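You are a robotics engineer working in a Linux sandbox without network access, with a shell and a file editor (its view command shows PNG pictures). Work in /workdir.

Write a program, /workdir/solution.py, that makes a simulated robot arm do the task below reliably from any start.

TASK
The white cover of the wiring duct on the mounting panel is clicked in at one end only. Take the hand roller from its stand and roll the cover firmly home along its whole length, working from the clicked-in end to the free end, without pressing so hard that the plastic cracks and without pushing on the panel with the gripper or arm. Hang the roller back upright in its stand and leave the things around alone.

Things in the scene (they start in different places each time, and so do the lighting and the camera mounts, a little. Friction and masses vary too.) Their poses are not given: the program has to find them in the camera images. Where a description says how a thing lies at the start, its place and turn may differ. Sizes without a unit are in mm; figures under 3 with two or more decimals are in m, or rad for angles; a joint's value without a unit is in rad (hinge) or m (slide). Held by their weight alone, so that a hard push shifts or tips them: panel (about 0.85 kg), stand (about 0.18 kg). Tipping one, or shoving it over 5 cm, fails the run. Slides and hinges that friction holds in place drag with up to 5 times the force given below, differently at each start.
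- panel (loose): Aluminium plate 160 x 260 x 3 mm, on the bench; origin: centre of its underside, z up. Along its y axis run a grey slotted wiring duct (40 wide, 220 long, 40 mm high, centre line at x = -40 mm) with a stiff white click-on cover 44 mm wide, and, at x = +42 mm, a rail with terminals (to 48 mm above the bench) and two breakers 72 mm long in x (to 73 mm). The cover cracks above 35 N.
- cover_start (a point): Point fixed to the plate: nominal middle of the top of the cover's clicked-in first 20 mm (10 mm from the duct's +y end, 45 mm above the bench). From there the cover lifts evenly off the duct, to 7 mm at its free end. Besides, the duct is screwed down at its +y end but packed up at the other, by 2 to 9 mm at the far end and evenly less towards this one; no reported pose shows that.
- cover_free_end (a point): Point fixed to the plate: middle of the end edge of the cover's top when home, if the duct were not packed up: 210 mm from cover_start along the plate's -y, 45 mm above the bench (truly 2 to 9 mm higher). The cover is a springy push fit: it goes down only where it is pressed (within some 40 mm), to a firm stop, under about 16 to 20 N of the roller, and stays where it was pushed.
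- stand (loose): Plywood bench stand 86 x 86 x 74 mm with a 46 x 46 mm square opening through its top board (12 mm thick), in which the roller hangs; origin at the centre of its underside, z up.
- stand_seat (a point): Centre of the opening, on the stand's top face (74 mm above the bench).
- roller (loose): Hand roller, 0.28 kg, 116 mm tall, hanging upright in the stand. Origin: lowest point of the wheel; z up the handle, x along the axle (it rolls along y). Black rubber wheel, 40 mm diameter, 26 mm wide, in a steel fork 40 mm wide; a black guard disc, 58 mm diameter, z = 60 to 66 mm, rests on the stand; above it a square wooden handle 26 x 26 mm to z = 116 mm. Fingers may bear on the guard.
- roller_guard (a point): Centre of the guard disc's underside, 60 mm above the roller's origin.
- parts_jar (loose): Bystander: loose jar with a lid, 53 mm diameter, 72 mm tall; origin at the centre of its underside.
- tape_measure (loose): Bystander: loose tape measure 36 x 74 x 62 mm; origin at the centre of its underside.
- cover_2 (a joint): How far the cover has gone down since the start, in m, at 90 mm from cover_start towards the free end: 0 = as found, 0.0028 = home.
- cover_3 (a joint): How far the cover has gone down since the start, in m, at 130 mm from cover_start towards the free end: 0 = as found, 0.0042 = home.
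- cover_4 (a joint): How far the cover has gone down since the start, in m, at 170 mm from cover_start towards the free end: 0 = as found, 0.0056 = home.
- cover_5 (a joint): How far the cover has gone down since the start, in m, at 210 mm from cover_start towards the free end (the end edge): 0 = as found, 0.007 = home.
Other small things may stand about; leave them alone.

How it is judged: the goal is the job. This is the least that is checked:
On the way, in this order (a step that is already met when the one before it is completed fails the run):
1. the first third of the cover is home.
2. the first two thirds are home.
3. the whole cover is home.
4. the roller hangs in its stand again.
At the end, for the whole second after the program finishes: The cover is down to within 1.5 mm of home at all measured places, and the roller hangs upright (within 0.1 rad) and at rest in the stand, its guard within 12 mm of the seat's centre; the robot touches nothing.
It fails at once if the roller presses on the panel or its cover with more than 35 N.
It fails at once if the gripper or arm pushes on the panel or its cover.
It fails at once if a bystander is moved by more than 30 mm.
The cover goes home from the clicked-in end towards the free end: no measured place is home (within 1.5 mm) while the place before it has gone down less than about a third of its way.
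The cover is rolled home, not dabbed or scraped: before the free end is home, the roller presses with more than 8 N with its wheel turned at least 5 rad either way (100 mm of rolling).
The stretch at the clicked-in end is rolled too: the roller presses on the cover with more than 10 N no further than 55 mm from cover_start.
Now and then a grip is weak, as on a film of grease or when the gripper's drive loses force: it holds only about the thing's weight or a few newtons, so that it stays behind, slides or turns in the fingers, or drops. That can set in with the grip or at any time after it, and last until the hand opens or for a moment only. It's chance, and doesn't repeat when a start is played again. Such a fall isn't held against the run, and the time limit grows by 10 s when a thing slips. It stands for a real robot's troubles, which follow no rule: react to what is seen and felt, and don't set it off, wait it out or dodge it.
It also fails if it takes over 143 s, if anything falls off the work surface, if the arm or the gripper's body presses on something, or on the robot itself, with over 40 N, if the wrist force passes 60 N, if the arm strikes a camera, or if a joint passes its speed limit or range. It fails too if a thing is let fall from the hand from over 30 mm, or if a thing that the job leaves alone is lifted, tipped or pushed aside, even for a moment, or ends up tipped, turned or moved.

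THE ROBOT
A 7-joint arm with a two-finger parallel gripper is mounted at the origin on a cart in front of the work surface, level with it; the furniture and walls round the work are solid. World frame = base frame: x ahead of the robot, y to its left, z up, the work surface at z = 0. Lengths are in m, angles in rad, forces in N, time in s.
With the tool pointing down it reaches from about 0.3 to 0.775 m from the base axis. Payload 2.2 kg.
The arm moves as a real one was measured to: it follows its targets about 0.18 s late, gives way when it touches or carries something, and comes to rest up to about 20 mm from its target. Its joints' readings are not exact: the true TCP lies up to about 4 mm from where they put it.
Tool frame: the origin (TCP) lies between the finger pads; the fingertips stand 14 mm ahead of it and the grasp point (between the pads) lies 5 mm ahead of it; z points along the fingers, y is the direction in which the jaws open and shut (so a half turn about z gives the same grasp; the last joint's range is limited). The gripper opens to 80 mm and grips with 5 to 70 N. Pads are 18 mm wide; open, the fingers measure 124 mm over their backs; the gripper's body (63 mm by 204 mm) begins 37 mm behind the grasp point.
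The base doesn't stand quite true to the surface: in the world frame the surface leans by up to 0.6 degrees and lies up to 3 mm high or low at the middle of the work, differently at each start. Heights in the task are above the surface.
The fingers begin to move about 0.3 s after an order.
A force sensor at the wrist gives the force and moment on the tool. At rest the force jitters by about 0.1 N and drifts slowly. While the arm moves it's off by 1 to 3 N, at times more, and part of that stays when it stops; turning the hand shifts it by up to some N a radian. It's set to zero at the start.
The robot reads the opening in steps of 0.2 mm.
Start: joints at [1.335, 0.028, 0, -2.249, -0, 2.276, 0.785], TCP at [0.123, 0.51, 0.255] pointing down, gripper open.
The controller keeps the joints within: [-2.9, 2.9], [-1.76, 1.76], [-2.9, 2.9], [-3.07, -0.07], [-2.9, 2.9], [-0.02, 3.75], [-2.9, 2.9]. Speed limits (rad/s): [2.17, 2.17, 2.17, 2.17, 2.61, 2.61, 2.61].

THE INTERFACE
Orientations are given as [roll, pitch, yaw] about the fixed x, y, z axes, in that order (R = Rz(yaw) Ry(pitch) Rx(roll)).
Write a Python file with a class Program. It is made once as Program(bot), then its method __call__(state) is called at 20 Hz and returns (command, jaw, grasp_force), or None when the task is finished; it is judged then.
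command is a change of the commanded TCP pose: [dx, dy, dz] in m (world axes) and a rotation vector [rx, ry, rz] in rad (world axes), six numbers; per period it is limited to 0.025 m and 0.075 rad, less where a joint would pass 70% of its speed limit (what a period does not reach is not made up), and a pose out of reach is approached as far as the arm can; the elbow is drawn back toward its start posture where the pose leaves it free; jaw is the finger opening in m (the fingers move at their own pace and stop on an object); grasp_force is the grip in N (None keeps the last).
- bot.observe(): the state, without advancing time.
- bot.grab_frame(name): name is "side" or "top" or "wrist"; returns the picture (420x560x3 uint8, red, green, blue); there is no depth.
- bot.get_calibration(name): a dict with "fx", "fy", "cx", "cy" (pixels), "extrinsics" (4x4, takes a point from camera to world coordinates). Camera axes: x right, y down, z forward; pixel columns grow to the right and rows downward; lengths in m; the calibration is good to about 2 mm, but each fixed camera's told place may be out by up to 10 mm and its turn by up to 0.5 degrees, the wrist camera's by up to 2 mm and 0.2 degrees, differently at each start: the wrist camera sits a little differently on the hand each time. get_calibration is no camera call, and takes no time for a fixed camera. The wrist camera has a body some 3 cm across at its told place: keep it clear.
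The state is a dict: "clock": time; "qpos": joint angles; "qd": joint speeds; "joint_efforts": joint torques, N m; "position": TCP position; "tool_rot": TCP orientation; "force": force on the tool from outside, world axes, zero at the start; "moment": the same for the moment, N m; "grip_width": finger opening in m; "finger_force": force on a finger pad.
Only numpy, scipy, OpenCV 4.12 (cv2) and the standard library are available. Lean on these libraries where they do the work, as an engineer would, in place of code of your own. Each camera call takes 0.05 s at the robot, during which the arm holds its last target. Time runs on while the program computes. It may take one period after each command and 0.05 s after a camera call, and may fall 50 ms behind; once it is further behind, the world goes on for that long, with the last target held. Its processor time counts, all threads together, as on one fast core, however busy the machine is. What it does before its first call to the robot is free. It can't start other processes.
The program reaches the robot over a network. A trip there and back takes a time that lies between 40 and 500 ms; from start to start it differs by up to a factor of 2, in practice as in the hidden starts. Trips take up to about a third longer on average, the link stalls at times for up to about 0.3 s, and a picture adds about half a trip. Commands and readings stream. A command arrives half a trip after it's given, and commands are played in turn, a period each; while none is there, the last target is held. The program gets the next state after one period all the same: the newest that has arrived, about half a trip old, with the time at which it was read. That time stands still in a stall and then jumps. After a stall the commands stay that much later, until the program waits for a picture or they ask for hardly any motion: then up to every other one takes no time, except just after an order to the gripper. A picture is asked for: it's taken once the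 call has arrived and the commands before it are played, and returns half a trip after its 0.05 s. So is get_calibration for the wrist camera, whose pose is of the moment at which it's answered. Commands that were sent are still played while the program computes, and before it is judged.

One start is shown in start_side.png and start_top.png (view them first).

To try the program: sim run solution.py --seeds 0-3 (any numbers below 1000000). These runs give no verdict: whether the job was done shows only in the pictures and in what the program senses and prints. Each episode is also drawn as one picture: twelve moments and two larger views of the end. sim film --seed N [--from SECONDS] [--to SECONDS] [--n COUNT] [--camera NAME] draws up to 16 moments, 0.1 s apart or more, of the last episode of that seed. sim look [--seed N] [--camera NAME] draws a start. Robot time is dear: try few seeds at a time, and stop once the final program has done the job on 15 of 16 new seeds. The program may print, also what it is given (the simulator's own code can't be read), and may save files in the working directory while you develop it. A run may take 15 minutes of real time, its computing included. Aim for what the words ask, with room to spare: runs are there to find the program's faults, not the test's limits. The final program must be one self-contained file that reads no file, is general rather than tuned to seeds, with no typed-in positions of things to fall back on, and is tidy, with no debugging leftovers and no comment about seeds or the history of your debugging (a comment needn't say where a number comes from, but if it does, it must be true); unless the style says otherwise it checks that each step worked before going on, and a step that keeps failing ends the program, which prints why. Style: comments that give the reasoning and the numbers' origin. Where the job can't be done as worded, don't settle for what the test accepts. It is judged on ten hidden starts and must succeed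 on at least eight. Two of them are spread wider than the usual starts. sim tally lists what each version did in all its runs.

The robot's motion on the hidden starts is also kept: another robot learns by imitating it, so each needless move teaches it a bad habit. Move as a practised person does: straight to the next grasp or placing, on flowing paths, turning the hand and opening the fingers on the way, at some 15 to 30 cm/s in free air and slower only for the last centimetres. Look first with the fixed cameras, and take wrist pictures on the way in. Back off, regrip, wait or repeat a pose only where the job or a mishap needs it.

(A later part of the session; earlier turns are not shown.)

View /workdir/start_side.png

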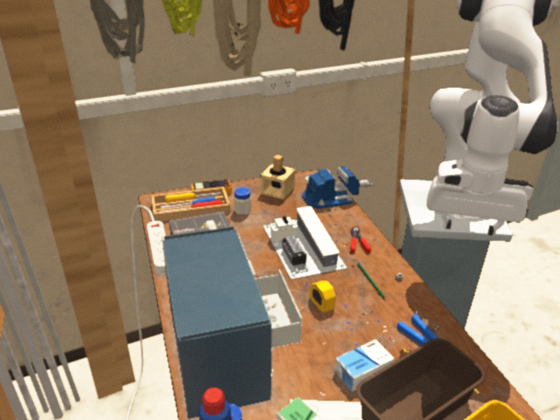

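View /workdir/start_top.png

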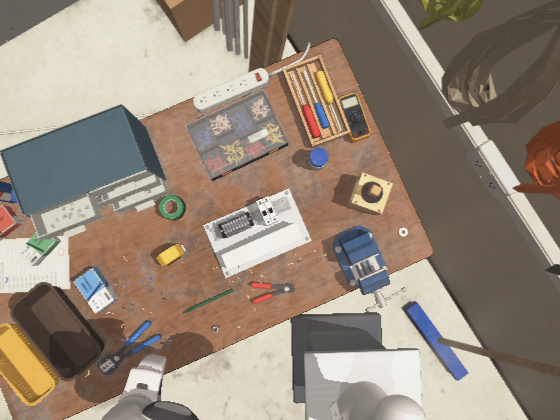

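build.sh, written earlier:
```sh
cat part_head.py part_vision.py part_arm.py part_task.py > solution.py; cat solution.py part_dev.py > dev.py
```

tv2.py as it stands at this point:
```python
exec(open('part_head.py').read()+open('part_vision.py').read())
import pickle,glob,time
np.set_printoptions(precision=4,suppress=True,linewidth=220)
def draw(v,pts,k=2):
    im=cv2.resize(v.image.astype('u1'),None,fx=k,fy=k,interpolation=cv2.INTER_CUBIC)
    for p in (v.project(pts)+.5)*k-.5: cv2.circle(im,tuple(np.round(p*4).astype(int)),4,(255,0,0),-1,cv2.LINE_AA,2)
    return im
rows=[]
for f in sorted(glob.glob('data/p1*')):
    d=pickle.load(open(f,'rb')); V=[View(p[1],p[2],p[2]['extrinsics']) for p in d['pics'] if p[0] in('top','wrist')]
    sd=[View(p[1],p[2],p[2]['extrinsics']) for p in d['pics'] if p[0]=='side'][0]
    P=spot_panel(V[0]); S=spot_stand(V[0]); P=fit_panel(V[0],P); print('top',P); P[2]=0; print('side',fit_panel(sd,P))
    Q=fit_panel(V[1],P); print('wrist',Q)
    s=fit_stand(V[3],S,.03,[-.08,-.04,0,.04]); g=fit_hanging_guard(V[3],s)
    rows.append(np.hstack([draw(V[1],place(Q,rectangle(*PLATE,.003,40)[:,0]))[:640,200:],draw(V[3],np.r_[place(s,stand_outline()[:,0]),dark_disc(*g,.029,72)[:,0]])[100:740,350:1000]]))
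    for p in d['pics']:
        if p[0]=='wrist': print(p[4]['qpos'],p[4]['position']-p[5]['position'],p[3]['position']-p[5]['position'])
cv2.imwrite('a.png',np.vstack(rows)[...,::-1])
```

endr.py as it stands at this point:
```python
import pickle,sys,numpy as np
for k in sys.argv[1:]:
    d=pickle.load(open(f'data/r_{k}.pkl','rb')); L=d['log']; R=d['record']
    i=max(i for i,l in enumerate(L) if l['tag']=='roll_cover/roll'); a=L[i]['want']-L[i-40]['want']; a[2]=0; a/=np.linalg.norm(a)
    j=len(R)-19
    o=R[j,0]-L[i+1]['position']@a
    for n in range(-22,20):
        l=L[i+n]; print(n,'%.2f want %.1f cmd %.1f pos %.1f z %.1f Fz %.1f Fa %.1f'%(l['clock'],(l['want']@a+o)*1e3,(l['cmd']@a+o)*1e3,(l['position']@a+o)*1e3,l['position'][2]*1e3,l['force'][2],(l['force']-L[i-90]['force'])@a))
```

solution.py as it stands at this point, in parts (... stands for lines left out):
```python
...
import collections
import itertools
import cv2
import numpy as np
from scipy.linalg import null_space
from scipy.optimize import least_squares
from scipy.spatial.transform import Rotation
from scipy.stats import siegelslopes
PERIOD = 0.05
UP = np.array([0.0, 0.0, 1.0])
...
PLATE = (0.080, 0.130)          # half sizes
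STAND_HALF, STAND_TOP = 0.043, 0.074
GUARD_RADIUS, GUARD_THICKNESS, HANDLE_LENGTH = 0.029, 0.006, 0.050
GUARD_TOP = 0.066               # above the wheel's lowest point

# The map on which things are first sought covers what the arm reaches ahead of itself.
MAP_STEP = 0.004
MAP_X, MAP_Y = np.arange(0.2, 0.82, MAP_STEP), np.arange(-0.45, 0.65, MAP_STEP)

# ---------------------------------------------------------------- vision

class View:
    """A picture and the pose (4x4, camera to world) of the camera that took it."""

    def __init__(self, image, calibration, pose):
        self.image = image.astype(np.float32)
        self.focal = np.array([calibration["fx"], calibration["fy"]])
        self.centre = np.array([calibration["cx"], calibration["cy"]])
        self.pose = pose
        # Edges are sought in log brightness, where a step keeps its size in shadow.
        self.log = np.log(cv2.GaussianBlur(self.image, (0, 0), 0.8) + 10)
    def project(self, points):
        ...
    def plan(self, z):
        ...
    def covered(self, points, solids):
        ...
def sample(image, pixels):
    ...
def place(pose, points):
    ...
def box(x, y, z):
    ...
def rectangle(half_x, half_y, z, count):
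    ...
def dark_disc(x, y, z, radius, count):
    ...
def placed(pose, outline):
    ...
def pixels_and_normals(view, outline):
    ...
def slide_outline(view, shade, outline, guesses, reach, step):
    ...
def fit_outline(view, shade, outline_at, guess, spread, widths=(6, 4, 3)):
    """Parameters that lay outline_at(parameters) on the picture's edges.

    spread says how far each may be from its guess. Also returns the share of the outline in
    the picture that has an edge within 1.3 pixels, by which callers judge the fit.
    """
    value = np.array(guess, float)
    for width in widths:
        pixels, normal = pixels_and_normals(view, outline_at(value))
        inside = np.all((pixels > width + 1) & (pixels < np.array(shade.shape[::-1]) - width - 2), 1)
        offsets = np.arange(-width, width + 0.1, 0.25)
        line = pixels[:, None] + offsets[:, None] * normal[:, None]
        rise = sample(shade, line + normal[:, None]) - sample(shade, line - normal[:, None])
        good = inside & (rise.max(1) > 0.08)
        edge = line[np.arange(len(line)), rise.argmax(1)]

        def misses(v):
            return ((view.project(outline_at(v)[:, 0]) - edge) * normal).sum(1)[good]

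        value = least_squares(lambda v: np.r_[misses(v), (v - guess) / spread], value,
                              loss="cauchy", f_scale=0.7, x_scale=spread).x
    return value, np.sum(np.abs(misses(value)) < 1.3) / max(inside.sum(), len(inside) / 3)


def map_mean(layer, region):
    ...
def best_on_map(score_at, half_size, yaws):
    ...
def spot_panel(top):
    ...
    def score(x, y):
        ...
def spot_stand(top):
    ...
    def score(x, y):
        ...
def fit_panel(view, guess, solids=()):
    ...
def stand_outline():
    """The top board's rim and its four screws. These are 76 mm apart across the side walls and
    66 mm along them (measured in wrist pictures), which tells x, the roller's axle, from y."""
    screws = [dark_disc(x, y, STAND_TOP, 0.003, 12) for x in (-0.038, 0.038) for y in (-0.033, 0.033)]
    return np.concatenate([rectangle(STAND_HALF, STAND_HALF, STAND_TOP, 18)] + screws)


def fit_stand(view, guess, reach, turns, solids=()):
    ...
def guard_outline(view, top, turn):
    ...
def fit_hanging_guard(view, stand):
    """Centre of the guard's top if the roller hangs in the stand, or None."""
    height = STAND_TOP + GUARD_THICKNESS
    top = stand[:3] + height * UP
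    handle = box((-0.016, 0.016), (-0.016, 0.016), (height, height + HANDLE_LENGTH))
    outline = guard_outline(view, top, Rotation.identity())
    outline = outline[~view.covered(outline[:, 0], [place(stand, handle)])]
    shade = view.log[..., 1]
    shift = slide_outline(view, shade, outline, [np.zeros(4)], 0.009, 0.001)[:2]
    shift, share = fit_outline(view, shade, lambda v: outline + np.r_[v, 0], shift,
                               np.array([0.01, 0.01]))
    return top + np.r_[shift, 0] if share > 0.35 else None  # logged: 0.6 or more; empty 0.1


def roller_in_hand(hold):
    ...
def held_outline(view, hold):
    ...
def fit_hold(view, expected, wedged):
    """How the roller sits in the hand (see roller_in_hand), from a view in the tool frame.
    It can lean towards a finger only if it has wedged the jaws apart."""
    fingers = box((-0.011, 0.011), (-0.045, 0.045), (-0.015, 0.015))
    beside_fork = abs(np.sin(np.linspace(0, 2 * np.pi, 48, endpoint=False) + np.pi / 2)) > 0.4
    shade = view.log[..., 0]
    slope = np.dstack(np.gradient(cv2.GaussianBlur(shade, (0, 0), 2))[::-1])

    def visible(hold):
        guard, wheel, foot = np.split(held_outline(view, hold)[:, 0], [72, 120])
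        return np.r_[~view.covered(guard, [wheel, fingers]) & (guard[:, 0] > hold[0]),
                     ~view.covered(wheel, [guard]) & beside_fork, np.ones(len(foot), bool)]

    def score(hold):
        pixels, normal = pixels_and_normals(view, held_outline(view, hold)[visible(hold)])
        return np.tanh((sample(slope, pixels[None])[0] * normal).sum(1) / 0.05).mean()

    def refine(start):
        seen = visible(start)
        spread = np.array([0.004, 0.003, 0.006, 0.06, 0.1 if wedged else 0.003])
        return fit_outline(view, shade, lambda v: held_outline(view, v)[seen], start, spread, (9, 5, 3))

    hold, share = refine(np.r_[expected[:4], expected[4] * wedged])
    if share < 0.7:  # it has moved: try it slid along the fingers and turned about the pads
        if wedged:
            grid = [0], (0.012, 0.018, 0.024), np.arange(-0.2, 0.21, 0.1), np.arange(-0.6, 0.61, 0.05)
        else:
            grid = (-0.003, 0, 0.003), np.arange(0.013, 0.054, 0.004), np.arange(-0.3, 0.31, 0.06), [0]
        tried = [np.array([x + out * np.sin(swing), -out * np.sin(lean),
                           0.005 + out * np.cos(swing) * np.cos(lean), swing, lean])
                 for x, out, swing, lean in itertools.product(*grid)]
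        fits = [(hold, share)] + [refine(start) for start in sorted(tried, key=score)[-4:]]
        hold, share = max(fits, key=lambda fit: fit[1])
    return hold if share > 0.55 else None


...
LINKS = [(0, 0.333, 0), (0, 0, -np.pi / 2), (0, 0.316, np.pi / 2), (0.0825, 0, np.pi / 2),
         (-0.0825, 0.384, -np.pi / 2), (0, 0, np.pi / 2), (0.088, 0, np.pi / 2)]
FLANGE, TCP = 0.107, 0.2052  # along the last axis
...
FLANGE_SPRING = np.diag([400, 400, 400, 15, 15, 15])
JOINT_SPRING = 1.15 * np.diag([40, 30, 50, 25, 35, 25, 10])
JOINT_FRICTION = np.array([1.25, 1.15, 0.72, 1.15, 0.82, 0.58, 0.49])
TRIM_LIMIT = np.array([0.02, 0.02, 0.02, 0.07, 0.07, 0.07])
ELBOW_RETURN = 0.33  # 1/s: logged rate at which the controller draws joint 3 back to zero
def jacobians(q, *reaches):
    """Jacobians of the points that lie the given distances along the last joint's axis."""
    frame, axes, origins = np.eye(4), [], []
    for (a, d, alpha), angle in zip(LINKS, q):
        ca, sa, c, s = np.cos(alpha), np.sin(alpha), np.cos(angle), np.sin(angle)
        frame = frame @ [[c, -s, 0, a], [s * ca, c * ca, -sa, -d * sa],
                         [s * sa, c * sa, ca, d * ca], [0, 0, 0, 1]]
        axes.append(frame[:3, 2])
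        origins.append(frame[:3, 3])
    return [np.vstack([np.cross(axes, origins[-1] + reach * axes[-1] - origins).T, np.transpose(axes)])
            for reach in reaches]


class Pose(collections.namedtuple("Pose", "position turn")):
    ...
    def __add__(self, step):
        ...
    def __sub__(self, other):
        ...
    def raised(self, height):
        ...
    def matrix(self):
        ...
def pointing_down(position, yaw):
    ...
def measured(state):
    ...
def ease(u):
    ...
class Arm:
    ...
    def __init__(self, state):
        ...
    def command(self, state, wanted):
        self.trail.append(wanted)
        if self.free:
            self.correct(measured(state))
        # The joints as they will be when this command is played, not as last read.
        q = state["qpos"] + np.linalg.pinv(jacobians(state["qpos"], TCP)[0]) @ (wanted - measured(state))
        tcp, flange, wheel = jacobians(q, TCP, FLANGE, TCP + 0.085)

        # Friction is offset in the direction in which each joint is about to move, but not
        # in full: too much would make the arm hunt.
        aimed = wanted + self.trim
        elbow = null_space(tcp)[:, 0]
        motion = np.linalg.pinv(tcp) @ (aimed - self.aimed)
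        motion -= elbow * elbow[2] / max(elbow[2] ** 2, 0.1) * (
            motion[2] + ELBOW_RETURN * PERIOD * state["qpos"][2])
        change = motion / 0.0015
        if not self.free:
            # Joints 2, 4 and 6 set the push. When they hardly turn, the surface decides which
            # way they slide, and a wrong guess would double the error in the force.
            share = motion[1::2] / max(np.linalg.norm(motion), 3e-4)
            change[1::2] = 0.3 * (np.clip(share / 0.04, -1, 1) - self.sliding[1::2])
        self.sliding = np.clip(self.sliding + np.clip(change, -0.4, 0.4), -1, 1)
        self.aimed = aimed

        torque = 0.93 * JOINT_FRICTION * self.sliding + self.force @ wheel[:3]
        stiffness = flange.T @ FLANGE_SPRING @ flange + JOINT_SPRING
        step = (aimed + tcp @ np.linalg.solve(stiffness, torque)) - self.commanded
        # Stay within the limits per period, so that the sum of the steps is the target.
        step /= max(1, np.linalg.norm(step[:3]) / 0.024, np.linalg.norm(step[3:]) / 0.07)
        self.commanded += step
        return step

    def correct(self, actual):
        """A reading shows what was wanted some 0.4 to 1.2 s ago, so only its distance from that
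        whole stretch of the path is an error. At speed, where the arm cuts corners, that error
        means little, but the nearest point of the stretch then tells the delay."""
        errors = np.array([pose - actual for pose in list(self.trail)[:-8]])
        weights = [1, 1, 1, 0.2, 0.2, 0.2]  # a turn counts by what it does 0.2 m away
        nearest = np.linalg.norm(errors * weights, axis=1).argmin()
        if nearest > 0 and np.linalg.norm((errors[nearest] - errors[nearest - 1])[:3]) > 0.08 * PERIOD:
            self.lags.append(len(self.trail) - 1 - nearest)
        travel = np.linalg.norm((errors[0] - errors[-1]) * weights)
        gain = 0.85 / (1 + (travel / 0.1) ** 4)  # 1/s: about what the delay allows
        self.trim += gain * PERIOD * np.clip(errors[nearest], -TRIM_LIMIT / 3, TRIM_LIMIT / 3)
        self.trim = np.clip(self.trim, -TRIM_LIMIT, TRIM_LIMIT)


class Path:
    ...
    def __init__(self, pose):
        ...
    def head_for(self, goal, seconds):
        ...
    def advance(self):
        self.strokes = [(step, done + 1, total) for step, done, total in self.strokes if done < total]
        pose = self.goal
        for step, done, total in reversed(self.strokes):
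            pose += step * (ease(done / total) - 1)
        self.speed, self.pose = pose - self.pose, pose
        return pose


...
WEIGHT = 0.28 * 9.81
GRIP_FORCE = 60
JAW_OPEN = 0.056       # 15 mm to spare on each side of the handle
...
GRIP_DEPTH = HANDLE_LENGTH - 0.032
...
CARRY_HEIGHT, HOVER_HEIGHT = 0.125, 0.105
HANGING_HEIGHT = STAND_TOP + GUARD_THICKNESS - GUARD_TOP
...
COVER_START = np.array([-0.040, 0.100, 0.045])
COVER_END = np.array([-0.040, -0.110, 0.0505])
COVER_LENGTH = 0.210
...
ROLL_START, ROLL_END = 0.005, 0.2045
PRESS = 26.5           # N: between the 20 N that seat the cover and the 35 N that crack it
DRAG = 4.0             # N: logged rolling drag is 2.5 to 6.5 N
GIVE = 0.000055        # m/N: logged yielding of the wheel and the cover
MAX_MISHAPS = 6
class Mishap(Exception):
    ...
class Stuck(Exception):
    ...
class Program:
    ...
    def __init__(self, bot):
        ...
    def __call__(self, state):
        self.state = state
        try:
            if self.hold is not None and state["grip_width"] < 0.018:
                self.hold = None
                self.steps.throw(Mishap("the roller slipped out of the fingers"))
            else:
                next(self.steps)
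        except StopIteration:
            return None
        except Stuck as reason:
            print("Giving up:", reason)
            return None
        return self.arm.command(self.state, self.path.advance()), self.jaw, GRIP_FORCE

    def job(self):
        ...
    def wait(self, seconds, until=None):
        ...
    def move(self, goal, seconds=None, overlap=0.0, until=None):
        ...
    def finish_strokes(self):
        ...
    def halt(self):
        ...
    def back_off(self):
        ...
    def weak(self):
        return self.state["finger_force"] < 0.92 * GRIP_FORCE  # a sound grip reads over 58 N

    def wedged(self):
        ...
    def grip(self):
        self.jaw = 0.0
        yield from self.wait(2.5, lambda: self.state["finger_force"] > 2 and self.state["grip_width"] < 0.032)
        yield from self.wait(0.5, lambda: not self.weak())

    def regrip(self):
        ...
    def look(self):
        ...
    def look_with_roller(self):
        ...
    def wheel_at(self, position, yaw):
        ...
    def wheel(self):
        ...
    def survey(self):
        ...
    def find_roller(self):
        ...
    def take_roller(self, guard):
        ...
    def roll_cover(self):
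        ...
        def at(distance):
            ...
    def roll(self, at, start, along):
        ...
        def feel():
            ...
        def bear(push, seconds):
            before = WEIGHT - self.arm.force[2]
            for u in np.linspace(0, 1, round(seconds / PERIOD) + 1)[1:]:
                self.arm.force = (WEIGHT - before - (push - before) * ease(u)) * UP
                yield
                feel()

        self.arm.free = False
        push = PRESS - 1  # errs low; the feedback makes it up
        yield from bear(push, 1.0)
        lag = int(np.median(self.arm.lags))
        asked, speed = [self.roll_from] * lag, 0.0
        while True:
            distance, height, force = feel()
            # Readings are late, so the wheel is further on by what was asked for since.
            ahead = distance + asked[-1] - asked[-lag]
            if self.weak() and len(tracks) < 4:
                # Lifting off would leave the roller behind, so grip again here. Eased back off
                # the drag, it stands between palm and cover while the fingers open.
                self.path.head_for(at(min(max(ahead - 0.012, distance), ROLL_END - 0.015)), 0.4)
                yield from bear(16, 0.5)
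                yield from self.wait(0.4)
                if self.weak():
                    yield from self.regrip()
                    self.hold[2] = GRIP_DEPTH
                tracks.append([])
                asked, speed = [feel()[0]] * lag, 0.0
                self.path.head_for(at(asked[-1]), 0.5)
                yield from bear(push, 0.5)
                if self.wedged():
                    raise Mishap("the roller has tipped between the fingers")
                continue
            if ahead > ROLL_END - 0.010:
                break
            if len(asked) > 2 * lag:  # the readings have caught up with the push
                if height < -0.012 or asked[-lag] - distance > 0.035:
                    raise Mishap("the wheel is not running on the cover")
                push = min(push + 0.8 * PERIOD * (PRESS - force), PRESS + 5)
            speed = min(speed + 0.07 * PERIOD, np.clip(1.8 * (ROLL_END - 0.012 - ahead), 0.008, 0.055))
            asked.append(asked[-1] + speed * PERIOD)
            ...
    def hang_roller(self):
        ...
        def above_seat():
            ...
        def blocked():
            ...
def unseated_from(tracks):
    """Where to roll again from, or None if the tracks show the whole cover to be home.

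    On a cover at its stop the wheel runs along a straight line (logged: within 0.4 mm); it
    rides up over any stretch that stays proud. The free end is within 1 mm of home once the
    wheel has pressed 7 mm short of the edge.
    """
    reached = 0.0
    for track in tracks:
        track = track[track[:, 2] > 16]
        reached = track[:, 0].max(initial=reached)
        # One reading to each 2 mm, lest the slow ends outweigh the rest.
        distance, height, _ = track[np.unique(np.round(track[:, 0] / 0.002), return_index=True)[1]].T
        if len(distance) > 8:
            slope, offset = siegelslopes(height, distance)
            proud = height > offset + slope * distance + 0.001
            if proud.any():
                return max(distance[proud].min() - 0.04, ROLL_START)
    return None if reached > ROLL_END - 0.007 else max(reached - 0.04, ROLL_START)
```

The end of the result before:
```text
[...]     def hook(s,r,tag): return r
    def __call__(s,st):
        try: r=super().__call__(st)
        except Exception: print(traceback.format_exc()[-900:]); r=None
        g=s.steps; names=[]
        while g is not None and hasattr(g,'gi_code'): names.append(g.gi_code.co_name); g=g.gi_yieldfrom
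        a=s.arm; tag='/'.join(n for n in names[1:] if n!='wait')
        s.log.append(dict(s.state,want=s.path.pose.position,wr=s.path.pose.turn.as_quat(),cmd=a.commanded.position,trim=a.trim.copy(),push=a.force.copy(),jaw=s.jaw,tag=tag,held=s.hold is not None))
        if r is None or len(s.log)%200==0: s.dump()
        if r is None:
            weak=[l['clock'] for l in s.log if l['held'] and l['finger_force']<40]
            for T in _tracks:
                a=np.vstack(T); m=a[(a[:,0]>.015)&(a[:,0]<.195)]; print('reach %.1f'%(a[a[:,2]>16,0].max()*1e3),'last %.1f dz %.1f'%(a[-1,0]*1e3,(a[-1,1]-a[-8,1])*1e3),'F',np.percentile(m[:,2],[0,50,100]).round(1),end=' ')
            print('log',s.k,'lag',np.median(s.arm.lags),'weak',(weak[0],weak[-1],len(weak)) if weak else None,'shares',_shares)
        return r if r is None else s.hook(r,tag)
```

```bash
cd /workdir && python3 - <<'E'
import re
def rep(f,a,b):
    s=open(f).read(); assert s.count(a)==1,(f,a); open(f,'w').write(s.replace(a,b))
V,A,T='part_vision.py','part_arm.py','part_task.py'
rep(V,"vision\n\nclass View","vision\n\n\nclass View")
rep(V,"""        inside = np.all((pixels > width + 1) & (pixels < np.array(shade.shape[::-1]) - width - 2), 1)
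""","""        size = np.array(shade.shape[::-1])
        inside = np.all((pixels > width + 1) & (pixels < size - width - 2), 1)
""")
rep(V,"""    screws = [dark_disc(x, y, STAND_TOP, 0.003, 12) for x in (-0.038, 0.038) for y in (-0.033, 0.033)]
""","""    screws = [dark_disc(x, y, STAND_TOP, 0.003, 12)
              for x in (-0.038, 0.038) for y in (-0.033, 0.033)]
""")
rep(V,"abs(np.sin(np.linspace(0, 2 * np.pi, 48, endpoint=False) + np.pi / 2))","abs(np.cos(np.linspace(0, 2 * np.pi, 48, endpoint=False)))")
rep(V,"""        return fit_outline(view, shade, lambda v: held_outline(view, v)[seen], start, spread, (9, 5, 3))
""","""        return fit_outline(view, shade, lambda v: held_outline(view, v)[seen], start, spread,
                           widths=(9, 5, 3))
""")
rep(V,"""            grid = [0], (0.012, 0.018, 0.024), np.arange(-0.2, 0.21, 0.1), np.arange(-0.6, 0.61, 0.05)
""","""            grid = ([0], (0.012, 0.018, 0.024), np.arange(-0.2, 0.21, 0.1),
                    np.arange(-0.6, 0.61, 0.05))
""")
rep(V,"""            grid = (-0.003, 0, 0.003), np.arange(0.013, 0.054, 0.004), np.arange(-0.3, 0.31, 0.06), [0]
""","""            grid = ((-0.003, 0, 0.003), np.arange(0.013, 0.054, 0.004),
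                    np.arange(-0.3, 0.31, 0.06), [0])
""")
rep(A,"""    return [np.vstack([np.cross(axes, origins[-1] + reach * axes[-1] - origins).T, np.transpose(axes)])
            for reach in reaches]
""","""    points = [origins[-1] + reach * axes[-1] for reach in reaches]
    return [np.c_[np.cross(axes, point - origins), axes].T for point in points]
""")
rep(A,"""        q = state["qpos"] + np.linalg.pinv(jacobians(state["qpos"], TCP)[0]) @ (wanted - measured(state))
""","""        q = np.array(state["qpos"])
        q += np.linalg.pinv(jacobians(q, TCP)[0]) @ (wanted - measured(state))
""")
rep(A,"""        if nearest > 0 and np.linalg.norm((errors[nearest] - errors[nearest - 1])[:3]) > 0.08 * PERIOD:
""","""        speed = np.linalg.norm((errors[nearest] - errors[max(nearest - 1, 0)])[:3]) / PERIOD
        if speed > 0.08:
""")
rep(A,"""        self.strokes = [(step, done + 1, total) for step, done, total in self.strokes if done < total]
""","""        self.strokes = [(step, done + 1, total)
                        for step, done, total in self.strokes if done < total]
""")
rep(T,"""        yield from self.wait(2.5, lambda: self.state["finger_force"] > 2 and self.state["grip_width"] < 0.032)
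""","""        yield from self.wait(2.5, lambda: (self.state["finger_force"] > 2
                                           and self.state["grip_width"] < 0.032))
""")
rep(T,"""            speed = min(speed + 0.07 * PERIOD, np.clip(1.8 * (ROLL_END - 0.012 - ahead), 0.008, 0.055))
""","""            # Rolls at 55 mm/s, and slows to a creep as the final stroke comes near.
            speed = min(speed + 0.07 * PERIOD,
                        np.clip(1.8 * (ROLL_END - 0.012 - ahead), 0.008, 0.055))
""")
rep(T,"""        distance, height, _ = track[np.unique(np.round(track[:, 0] / 0.002), return_index=True)[1]].T
""","""        spaced = np.unique(np.round(track[:, 0] / 0.002), return_index=True)[1]
        distance, height, _ = track[spaced].T
""")
rep(T,"""    rides up over any stretch that stays proud. The free end is within 1 mm of home once the
    wheel has pressed 7 mm short of the edge.
""","""    rides up over any stretch that stays proud. The cover goes down for some 40 mm round the
    wheel, so the free end is taken to be home once the wheel has pressed within 7 mm of it.
""")
rep(T,"# a sound grip reads over 58 N","# a sound grip settles at 58 N or more")
rep(T,"        except Stuck as reason:","        except (Stuck, Mishap) as reason:")
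E
sh build.sh; awk 'length>100{print FILENAME": "FNR": "length}' solution.py; python3 -m pyflakes solution.py 2>&1 | head; md5sum solution.py
sim run dev.py --seeds 23-26
```

```text
solution.py: 594: 101
059b1456ff1d47b4abdad13a60e19609  solution.py
seed 23: ran (32.32 s, 0.83 s of it while the program computed)
  peaks (forces smoothed over 0.04 s; joint_speed as a share of its limit): {'wrist_N': 26.2, 'joint_speed': 0.28}
  printed:
    Done: the cover is home and the roller hangs in its stand.
    reach 205.5 last 210.2 dz -2.3 F [24.5 26.5 29. ] log 85869988 lag 14.0 weak None shares [1.0, 0.97, 0.51, 0.93, 1.0, 0.85, 1.0, 1.0, 0.73]
seed 24: ran (34.6 s, 1.16 s of it while the program computed)
  peaks (forces smoothed over 0.04 s; joint_speed as a share of its limit): {'wrist_N': 26.17, 'joint_speed': 0.25}
  printed:
    Done: the cover is home and the roller hangs in its stand.
    reach 205.7 last 211.2 dz -2.3 F [24.7 25.6 28.3] log 84237550 lag 19.0 weak None shares [1.0, 1.0, 0.84, 0.69, 0.82, 0.69, 0.77, 0.69, 1.0, 0.82, 1.0, 1.0, 0.75]
seed 25: ran (33.57 s, 0.78 s of it while the program computed)
  peaks (forces smoothed over 0.04 s; joint_speed as a share of its limit): {'wrist_N': 25.21, 'joint_speed': 0.22}
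  printed:
    Done: the cover is home and the roller hangs in its stand.
    reach 202.2 last 204.6 dz -0.3 F [24.5 25.7 27. ] log 99761829 lag 17.0 weak None shares [1.0, 0.99, 0.82, 0.96, 1.0, 0.91, 0.98, 0.98, 0.78]
seed 26: ran (34.11 s, 0.89 s of it while the program computed)
  peaks (forces smoothed over 0.04 s; joint_speed as a share of its limit): {'wrist_N': 26.01, 'joint_speed': 0.24}
  printed:
    Done: the cover is home and the roller hangs in its stand.
    reach 203.5 last 212.5 dz -4.2 F [22.8 25.5 27.4] log 91340331 lag 18.0 weak None shares [1.0, 0.91, 0.89, 0.87, 1.0, 0.78, 1.0, 0.98, 0.78]
seed 23 drawn, picture: /workdir/pics/film_44_23.png
seed 24 drawn, picture: /workdir/pics/film_44_24.png
seed 25 drawn, picture: /workdir/pics/film_44_25.png
seed 26 drawn, picture: /workdir/pics/film_44_26.png
4 run
```

```bash
cd /workdir && sed -i 's/# a sound grip settles at 58 N or more/# a sound grip settles at over 58 N/' part_task.py && sed -i 's/# logged: 0.6 or more; empty 0.1/# logged: 0.5 or more; empty 0.1/' part_vision.py && sh build.sh; awk 'length>100{print FILENAME": "FNR": "length}' solution.py
cat > notes.py <<'E'
import pickle,sys
for k in sys.argv[1:]:
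    d=pickle.load(open(f'data/r_{k}.pkl','rb')); print(k)
    for n in d['notes']: print('   ',n)
E
python3 notes.py 85869988 84237550 99761829 91340331
```

View /workdir/pics/film_44_24.png

```text
85869988
    panel [0.4661 0.2493 0.0139 0.1229] 1.0
    stand [ 0.6112 -0.0148  0.0065 -0.1374] 0.97
    hanging_guard [ 0.6112 -0.0148  0.0865] 0.51
    hold [-0.0007  0.0014  0.0175  0.0216 -0.0134] 0.93
    panel [0.4702 0.2456 0.0027 0.0993] 1.0
    hold [-0.0006  0.0015  0.0174  0.02   -0.003 ] 0.85
    stand [ 0.612  -0.0151  0.0081 -0.1389] 1.0
    stand [ 0.6094 -0.0158  0.0056 -0.1401] 1.0
    hanging_guard [ 0.6103 -0.0176  0.0856] 0.73
84237550
    panel [0.443  0.293  0.006  0.1009] 1.0
    stand [ 0.5637 -0.0568 -0.0013 -0.2765] 1.0
    hanging_guard [ 0.5646 -0.0565  0.0787] 0.84
    hold [-0.0009 -0.0003  0.0166 -0.0647  0.002 ] 0.69
    panel [ 0.4587  0.2763 -0.0003  0.069 ] 1.0
    hold [-0.0013 -0.0002  0.0184  0.0143  0.0001] 0.82
    stand [ 0.5651 -0.0562 -0.     -0.2757] 1.0
    stand [ 0.5623 -0.0575 -0.0024 -0.2772] 1.0
    hanging_guard [ 0.5637 -0.0584  0.0776] 0.75
99761829
    panel [0.479  0.2865 0.001  0.1433] 1.0
    stand [ 0.5894  0.0217  0.0013 -0.125 ] 0.99
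    hanging_guard [0.5882 0.0228 0.0813] 0.82
    hold [-0.0016 -0.      0.0178  0.0132 -0.0105] 0.96
    panel [ 0.4934  0.2832 -0.0004  0.1071] 1.0
    hold [-0.0015  0.      0.0176  0.0131 -0.0059] 0.91
    stand [ 0.5906  0.0211  0.0028 -0.1244] 0.98
    stand [ 0.5877  0.021   0.0005 -0.1241] 0.98
    hanging_guard [0.5887 0.0191 0.0805] 0.78
91340331
    panel [0.524  0.2895 0.0027 0.5095] 1.0
    stand [ 0.5959 -0.057  -0.0002 -0.4006] 0.91
    hanging_guard [ 0.5943 -0.0565  0.0798] 0.89
    hold [-0.0016  0.0009  0.0178  0.0143 -0.0115] 0.87
    panel [ 0.5404  0.2756 -0.0034  0.4847] 1.0
    hold [-0.0014  0.001   0.0175  0.0083 -0.001 ] 0.78
    stand [ 0.5965 -0.0571  0.0006 -0.3973] 1.0
    stand [ 0.5941 -0.0572 -0.0016 -0.3966] 0.98
    hanging_guard [ 0.5946 -0.0596  0.0784] 0.78
```

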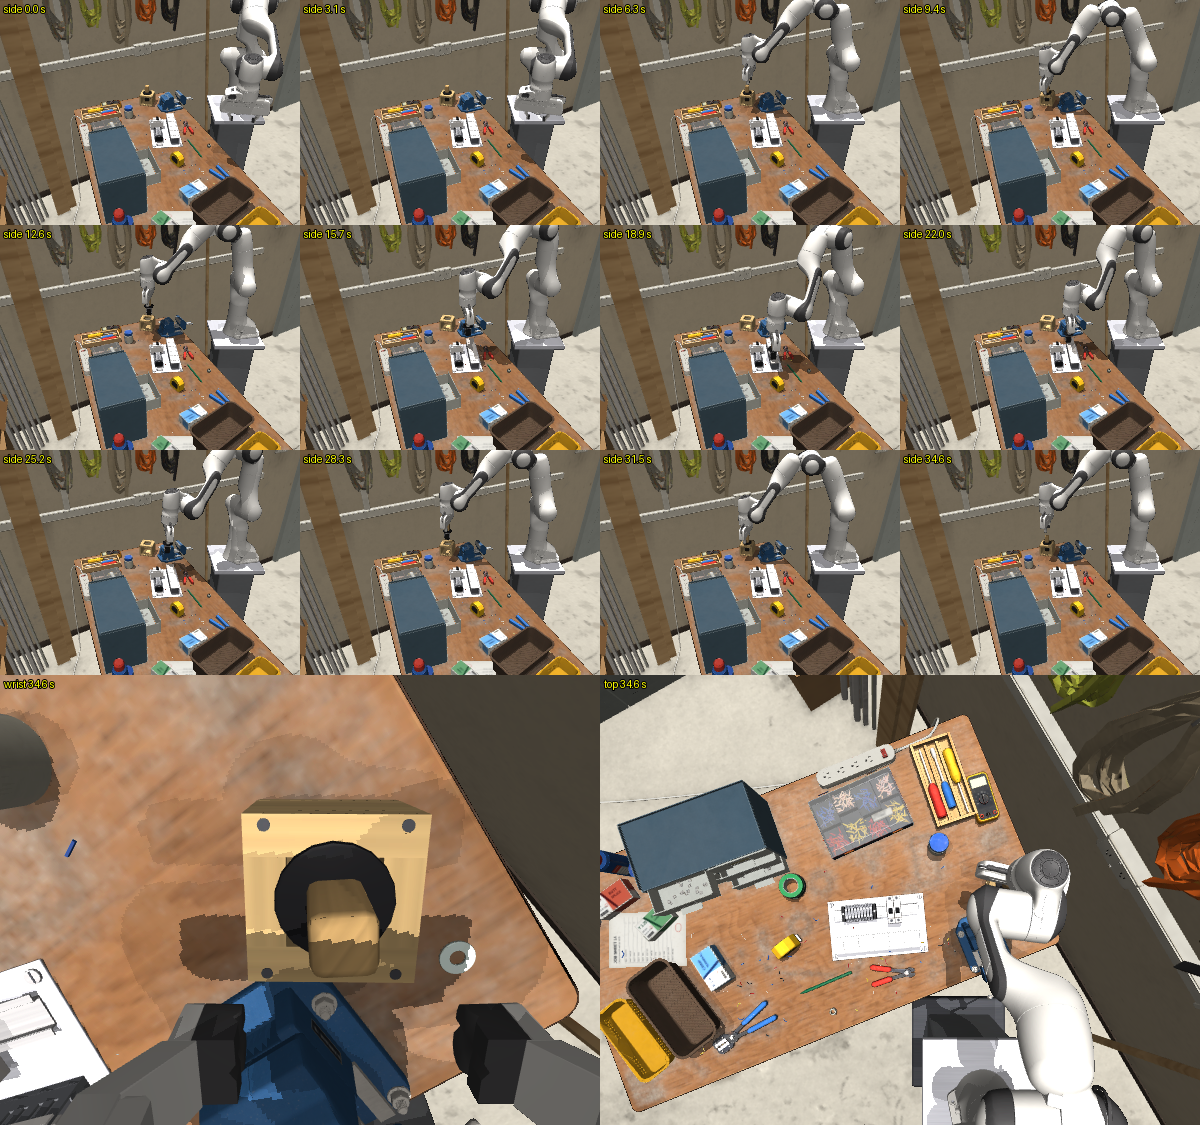

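```bash
cd /workdir && cat > holdchk.py <<'E'
import pickle,sys,numpy as np,cv2
from solution import *
import solution as S
np.set_printoptions(precision=4,suppress=True)
d=pickle.load(open(f'data/r_{sys.argv[1]}.pkl','rb'))
c,st=d['cal']['wrist']; mount=np.linalg.inv(measured(st).matrix())@c['extrinsics']
out=[]
fo=S.fit_outline
def f(*a,**k):
    r=fo(*a,**k); print('  ',a[3],'->',r); return r
S.fit_outline=f
for i in (2,3):
    n,im,st=d['pics'][i]; v=View(im,c,mount)
    h=fit_hold(v,np.array([0,0,GRIP_DEPTH,0,0]),False); print(h)
    big=cv2.resize(im,None,fx=3,fy=3,interpolation=cv2.INTER_CUBIC)
    for hh,col in ((h,(255,0,0)),(np.array([-.0013,-.0002,.0184,.0143,0]),(0,255,0))):
        for p in v.project(held_outline(v,hh)[:,0]): cv2.circle(big,tuple(int(x) for x in (p+.5)*3),2,col,-1)
    out.append(big[450:1260,500:1400])
cv2.imwrite('a.png',np.hstack(out)[...,::-1])
E
python3 holdchk.py 84237550
```

View /workdir/a.png

```text
   [0.    0.    0.018 0.    0.   ] -> (array([-0.0015, -0.0001,  0.019 ,  0.0181, -0.0007]), np.float64(0.6851851851851852))
   [-0.0016 -0.      0.0179 -0.12    0.    ] -> (array([-0.0009, -0.0003,  0.0166, -0.0647,  0.002 ]), np.float64(0.8222222222222222))
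   [-0.002 -0.     0.022  0.06   0.   ] -> (array([-0.0016, -0.0001,  0.0195,  0.0285,  0.    ]), np.float64(0.6896551724137931))
   [-0.003 -0.     0.022  0.     0.   ] -> (array([-0.0017, -0.0001,  0.0195,  0.0257, -0.001 ]), np.float64(0.7735849056603774))
   [ 0.    -0.     0.018  0.     0.   ] -> (array([-0.0015, -0.0001,  0.019 ,  0.0181, -0.0007]), np.float64(0.6851851851851852))
[-0.0009 -0.0003  0.0166 -0.0647  0.002 ]
   [0.    0.    0.018 0.    0.   ] -> (array([-0.0014, -0.0003,  0.0186,  0.0143,  0.0003]), np.float64(0.7592592592592593))
[-0.0014 -0.0003  0.0186  0.0143  0.0003]
```

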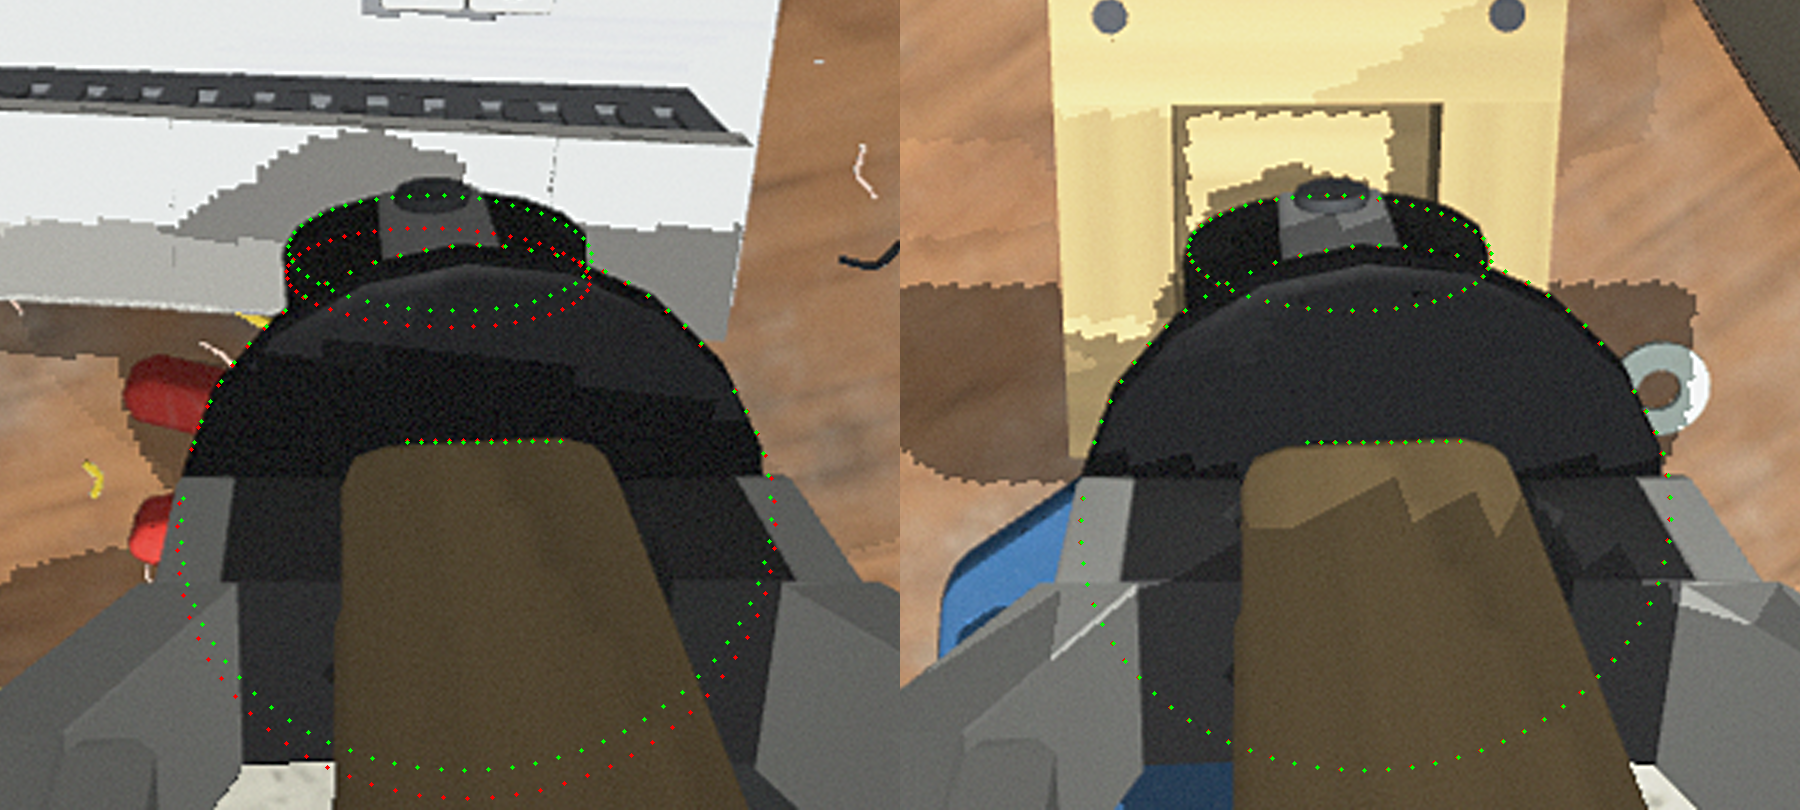

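```bash
cd /workdir && cp solution.py prev.py && python3 - <<'E'
def rep(f,a,b):
    s=open(f).read(); assert s.count(a)==1,(f,a); open(f,'w').write(s.replace(a,b))
V='part_vision.py'
rep(V,"""        return fit_outline(view, shade, lambda v: held_outline(view, v)[seen], start, spread,
                           widths=(9, 5, 3))

    hold, share = refine(np.r_[expected[:4], expected[4] * wedged])
    if share < 0.7:  # it has moved: try it slid along the fingers and turned about the pads
""","""        hold, share = fit_outline(view, shade, lambda v: held_outline(view, v)[seen], start, spread,
                                  widths=(9, 5, 3))
        return hold, share, share * seen.sum()

    hold, share, matches = refine(np.r_[expected[:4], expected[4] * wedged])
    if share < 0.7:  # it may have moved: try it slid along the fingers and turned about the pads
""")
rep(V,"""        fits = [(hold, share)] + [refine(start) for start in sorted(tried, key=score)[-4:]]
        hold, share = max(fits, key=lambda fit: fit[1])
""","""        fits = [(hold, share, matches)] + [refine(start) for start in sorted(tried, key=score)[-4:]]
        # Ranked by count: the share would favour a pose that hides the wheel behind the guard.
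        hold, share, _ = max(fits, key=lambda fit: fit[2])
""")
E
sh build.sh; cat > holdall.py <<'E'
import pickle,glob,os,numpy as np,solution as N,prev as O
np.set_printoptions(precision=4,suppress=True,linewidth=200)
fs=sorted(glob.glob('data/r_*.pkl'),key=os.path.getmtime)
sh=[]; fo=N.fit_outline
def f(*a,**k):
    r=fo(*a,**k); sh.append(round(float(r[1]),2)); return r
N.fit_outline=f
for fn in fs:
    d=pickle.load(open(fn,'rb'))
    if 'cal' not in d or 'wrist' not in d['cal']: continue
    c,st=d['cal']['wrist']; mount=np.linalg.inv(N.measured(st).matrix())@c['extrinsics']
    for i,(n,im,st) in enumerate(d['pics']):
        if n!='wrist' or not .02<st['grip_width']<.036: continue
        v=N.View(im,c,mount); w=st['grip_width']>.0265; e=np.array([0,0,.018,0,0]); sh.clear()
        a=N.fit_hold(v,e,w); b=O.fit_hold(v,e,w) if len(sh)>1 else a
        print(fn[7:-4],i,int(w),a,sh, '' if (a is b or (a is not None and b is not None and np.allclose(a,b))) else f'OLD {b}')
E
python3 holdall.py
```

```text
82934350 2 0 [ 0.0021  0.0006  0.0204  0.0152 -0.0069] [0.91] 
82934350 3 0 [ 0.0022  0.0005  0.0201  0.0141 -0.0061] [0.91] 
91717980 2 0 [ 0.0027  0.0012  0.0208  0.0024 -0.0014] [0.91] 
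91717980 3 0 [ 0.0028  0.0011  0.0206  0.0011 -0.0015] [0.89] 
89048489 2 0 [ 0.0014  0.0016  0.0212  0.0161 -0.0013] [0.96] 
89048489 3 0 [ 0.0014  0.0016  0.0214  0.0181 -0.001 ] [0.94] 
83014201 2 0 [ 0.0023  0.0019  0.02    0.0001 -0.0003] [0.85] 
83014201 3 0 [ 0.0022  0.0019  0.0202 -0.002  -0.0004] [0.81] 
83014201 4 0 [ 0.0023  0.0019  0.0199 -0.0038 -0.0007] [0.81] 
83014201 5 0 [ 0.0022  0.002   0.0201  0.0005 -0.0001] [0.81] 
83014201 6 0 [ 0.0022  0.002   0.0203 -0.001  -0.0005] [0.85] 
83014201 7 0 [ 0.0022  0.002   0.0201 -0.0025 -0.0005] [0.81] 
92455592 2 0 [ 0.0019  0.0006  0.0214  0.0184 -0.012 ] [0.94] 
92455592 3 0 [ 0.002   0.0006  0.0212  0.0172 -0.0126] [0.93] 
92455592 4 0 [ 0.002   0.0006  0.0212  0.0182 -0.012 ] [0.94] 
97987192 2 0 [ 0.0029 -0.0001  0.0209  0.0123 -0.002 ] [0.94] 
97987192 3 0 [ 0.0029 -0.0001  0.0209  0.0121 -0.0067] [0.93] 
97987192 4 0 [ 0.0028 -0.0002  0.0209  0.0137 -0.0066] [0.94] 
91409341 2 0 [ 0.0006  0.002   0.0201  0.02   -0.012 ] [0.93] 
91409341 3 0 [ 0.0007  0.002   0.02    0.0201 -0.0117] [0.93] 
91409341 4 0 [ 0.0007  0.002   0.02    0.0209 -0.0022] [0.81] 
94926626 2 0 [ 0.002   0.0021  0.0202  0.0168 -0.0144] [0.91] 
94926626 3 0 [ 0.002   0.0022  0.0203  0.0166 -0.0136] [0.94] 
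92417428 2 0 [-0.0006  0.0005  0.0278  0.0516 -0.0387] [0.74] 
92417428 3 0 [ 0.0029  0.0013  0.0207  0.0214 -0.0157] [0.94] 
90731188 2 0 [ 0.0021  0.0017  0.021   0.0146 -0.0228] [0.93] 
90731188 3 0 [0.0022 0.0014 0.019  0.0303 0.0002] [0.93] 
90731188 4 0 [0.0021 0.0014 0.0193 0.0336 0.0015] [0.93] 
92572839 2 0 [ 0.0008  0.0008  0.0197  0.0263 -0.0104] [0.91] 
92572839 3 0 [ 0.0007  0.0008  0.0199  0.0293 -0.0066] [0.91] 
93078985 2 0 [ 0.0026 -0.0007  0.0207  0.0198 -0.0002] [0.93] 
93078985 3 0 [ 0.0026 -0.0007  0.0208  0.0201 -0.0003] [0.93] 
84631330 2 0 [ 0.0026  0.001   0.0207  0.0162 -0.001 ] [0.78] 
84631330 3 0 [ 0.0025  0.0009  0.0208  0.0182 -0.0008] [0.85] 
88465336 2 0 [-0.0002  0.0015  0.0249  0.0217 -0.001 ] [0.98] 
88465336 3 0 [-0.0002  0.0016  0.025   0.0218 -0.0019] [0.94] 
89070488 2 0 [ 0.002   0.0002  0.0207  0.0239 -0.0066] [0.91] 
89070488 3 0 [ 0.0019  0.0001  0.0209  0.0239 -0.0083] [0.93] 
87723402 2 0 [ 0.003   0.0014  0.0203  0.0209 -0.0156] [0.91] 
87723402 3 0 [ 0.0029  0.0013  0.0205  0.0224 -0.0145] [0.57, 0.9, 0.85, 0.91, 0.88] OLD [ 0.003   0.0013  0.0205  0.0219 -0.0138]
92329260 2 0 [ 0.0001 -0.0003  0.0274 -0.0062 -0.0003] [0.91] 
92329260 3 0 [-0.0002 -0.0003  0.0178  0.0122  0.0008] [0.93] 
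95669233 2 0 [-0.0002  0.0017  0.019   0.0146 -0.0102] [0.91] 
95669233 3 0 [-0.0011  0.0008  0.0189  0.018   0.0682] [0.83] 
95612551 2 0 [-0.0003  0.0013  0.0183  0.0189 -0.0055] [0.93] 
95612551 3 0 [-0.0004  0.0013  0.0185  0.0223  0.0006] [0.91] 
92416886 2 0 [ 0.0003  0.0013  0.0179  0.0254 -0.0098] [0.94] 
92416886 3 0 [ 0.0004  0.0013  0.0178  0.0264 -0.007 ] [0.91] 
89605085 2 0 [-0.0004  0.0012  0.0185 -0.     -0.001 ] [0.89] 
89605085 4 0 [-0.0001  0.0012  0.0185 -0.0017 -0.0128] [0.94] 
89605085 5 0 [-0.0002  0.0013  0.0187  0.0004 -0.0089] [0.91] 
93139081 4 0 [-0.0029  0.0016  0.0195  0.0196 -0.011 ] [0.94] 
93139081 5 0 [-0.0028  0.0015  0.0193  0.0203 -0.0108] [0.94] 
85869988 2 0 [-0.0007  0.0014  0.0175  0.0216 -0.0134] [0.93] 
85869988 3 0 [-0.0007  0.0015  0.0175  0.0202 -0.0024] [0.85] 
99761829 2 0 [-0.0016 -0.      0.0178  0.0132 -0.0105] [0.96] 
99761829 3 0 [-0.0016 -0.      0.0178  0.0137 -0.0072] [0.93] 
84237550 2 0 [-0.0017 -0.0001  0.0195  0.0257 -0.001 ] [0.69, 0.82, 0.69, 0.77, 0.69] OLD [-0.0009 -0.0003  0.0166 -0.0647  0.002 ]
84237550 3 0 [-0.0014 -0.0003  0.0186  0.0143  0.0003] [0.76] 
91340331 2 0 [-0.0016  0.0009  0.0178  0.0143 -0.0115] [0.87] 
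91340331 3 0 [-0.0014  0.001   0.0176  0.009  -0.001 ] [0.8]
```

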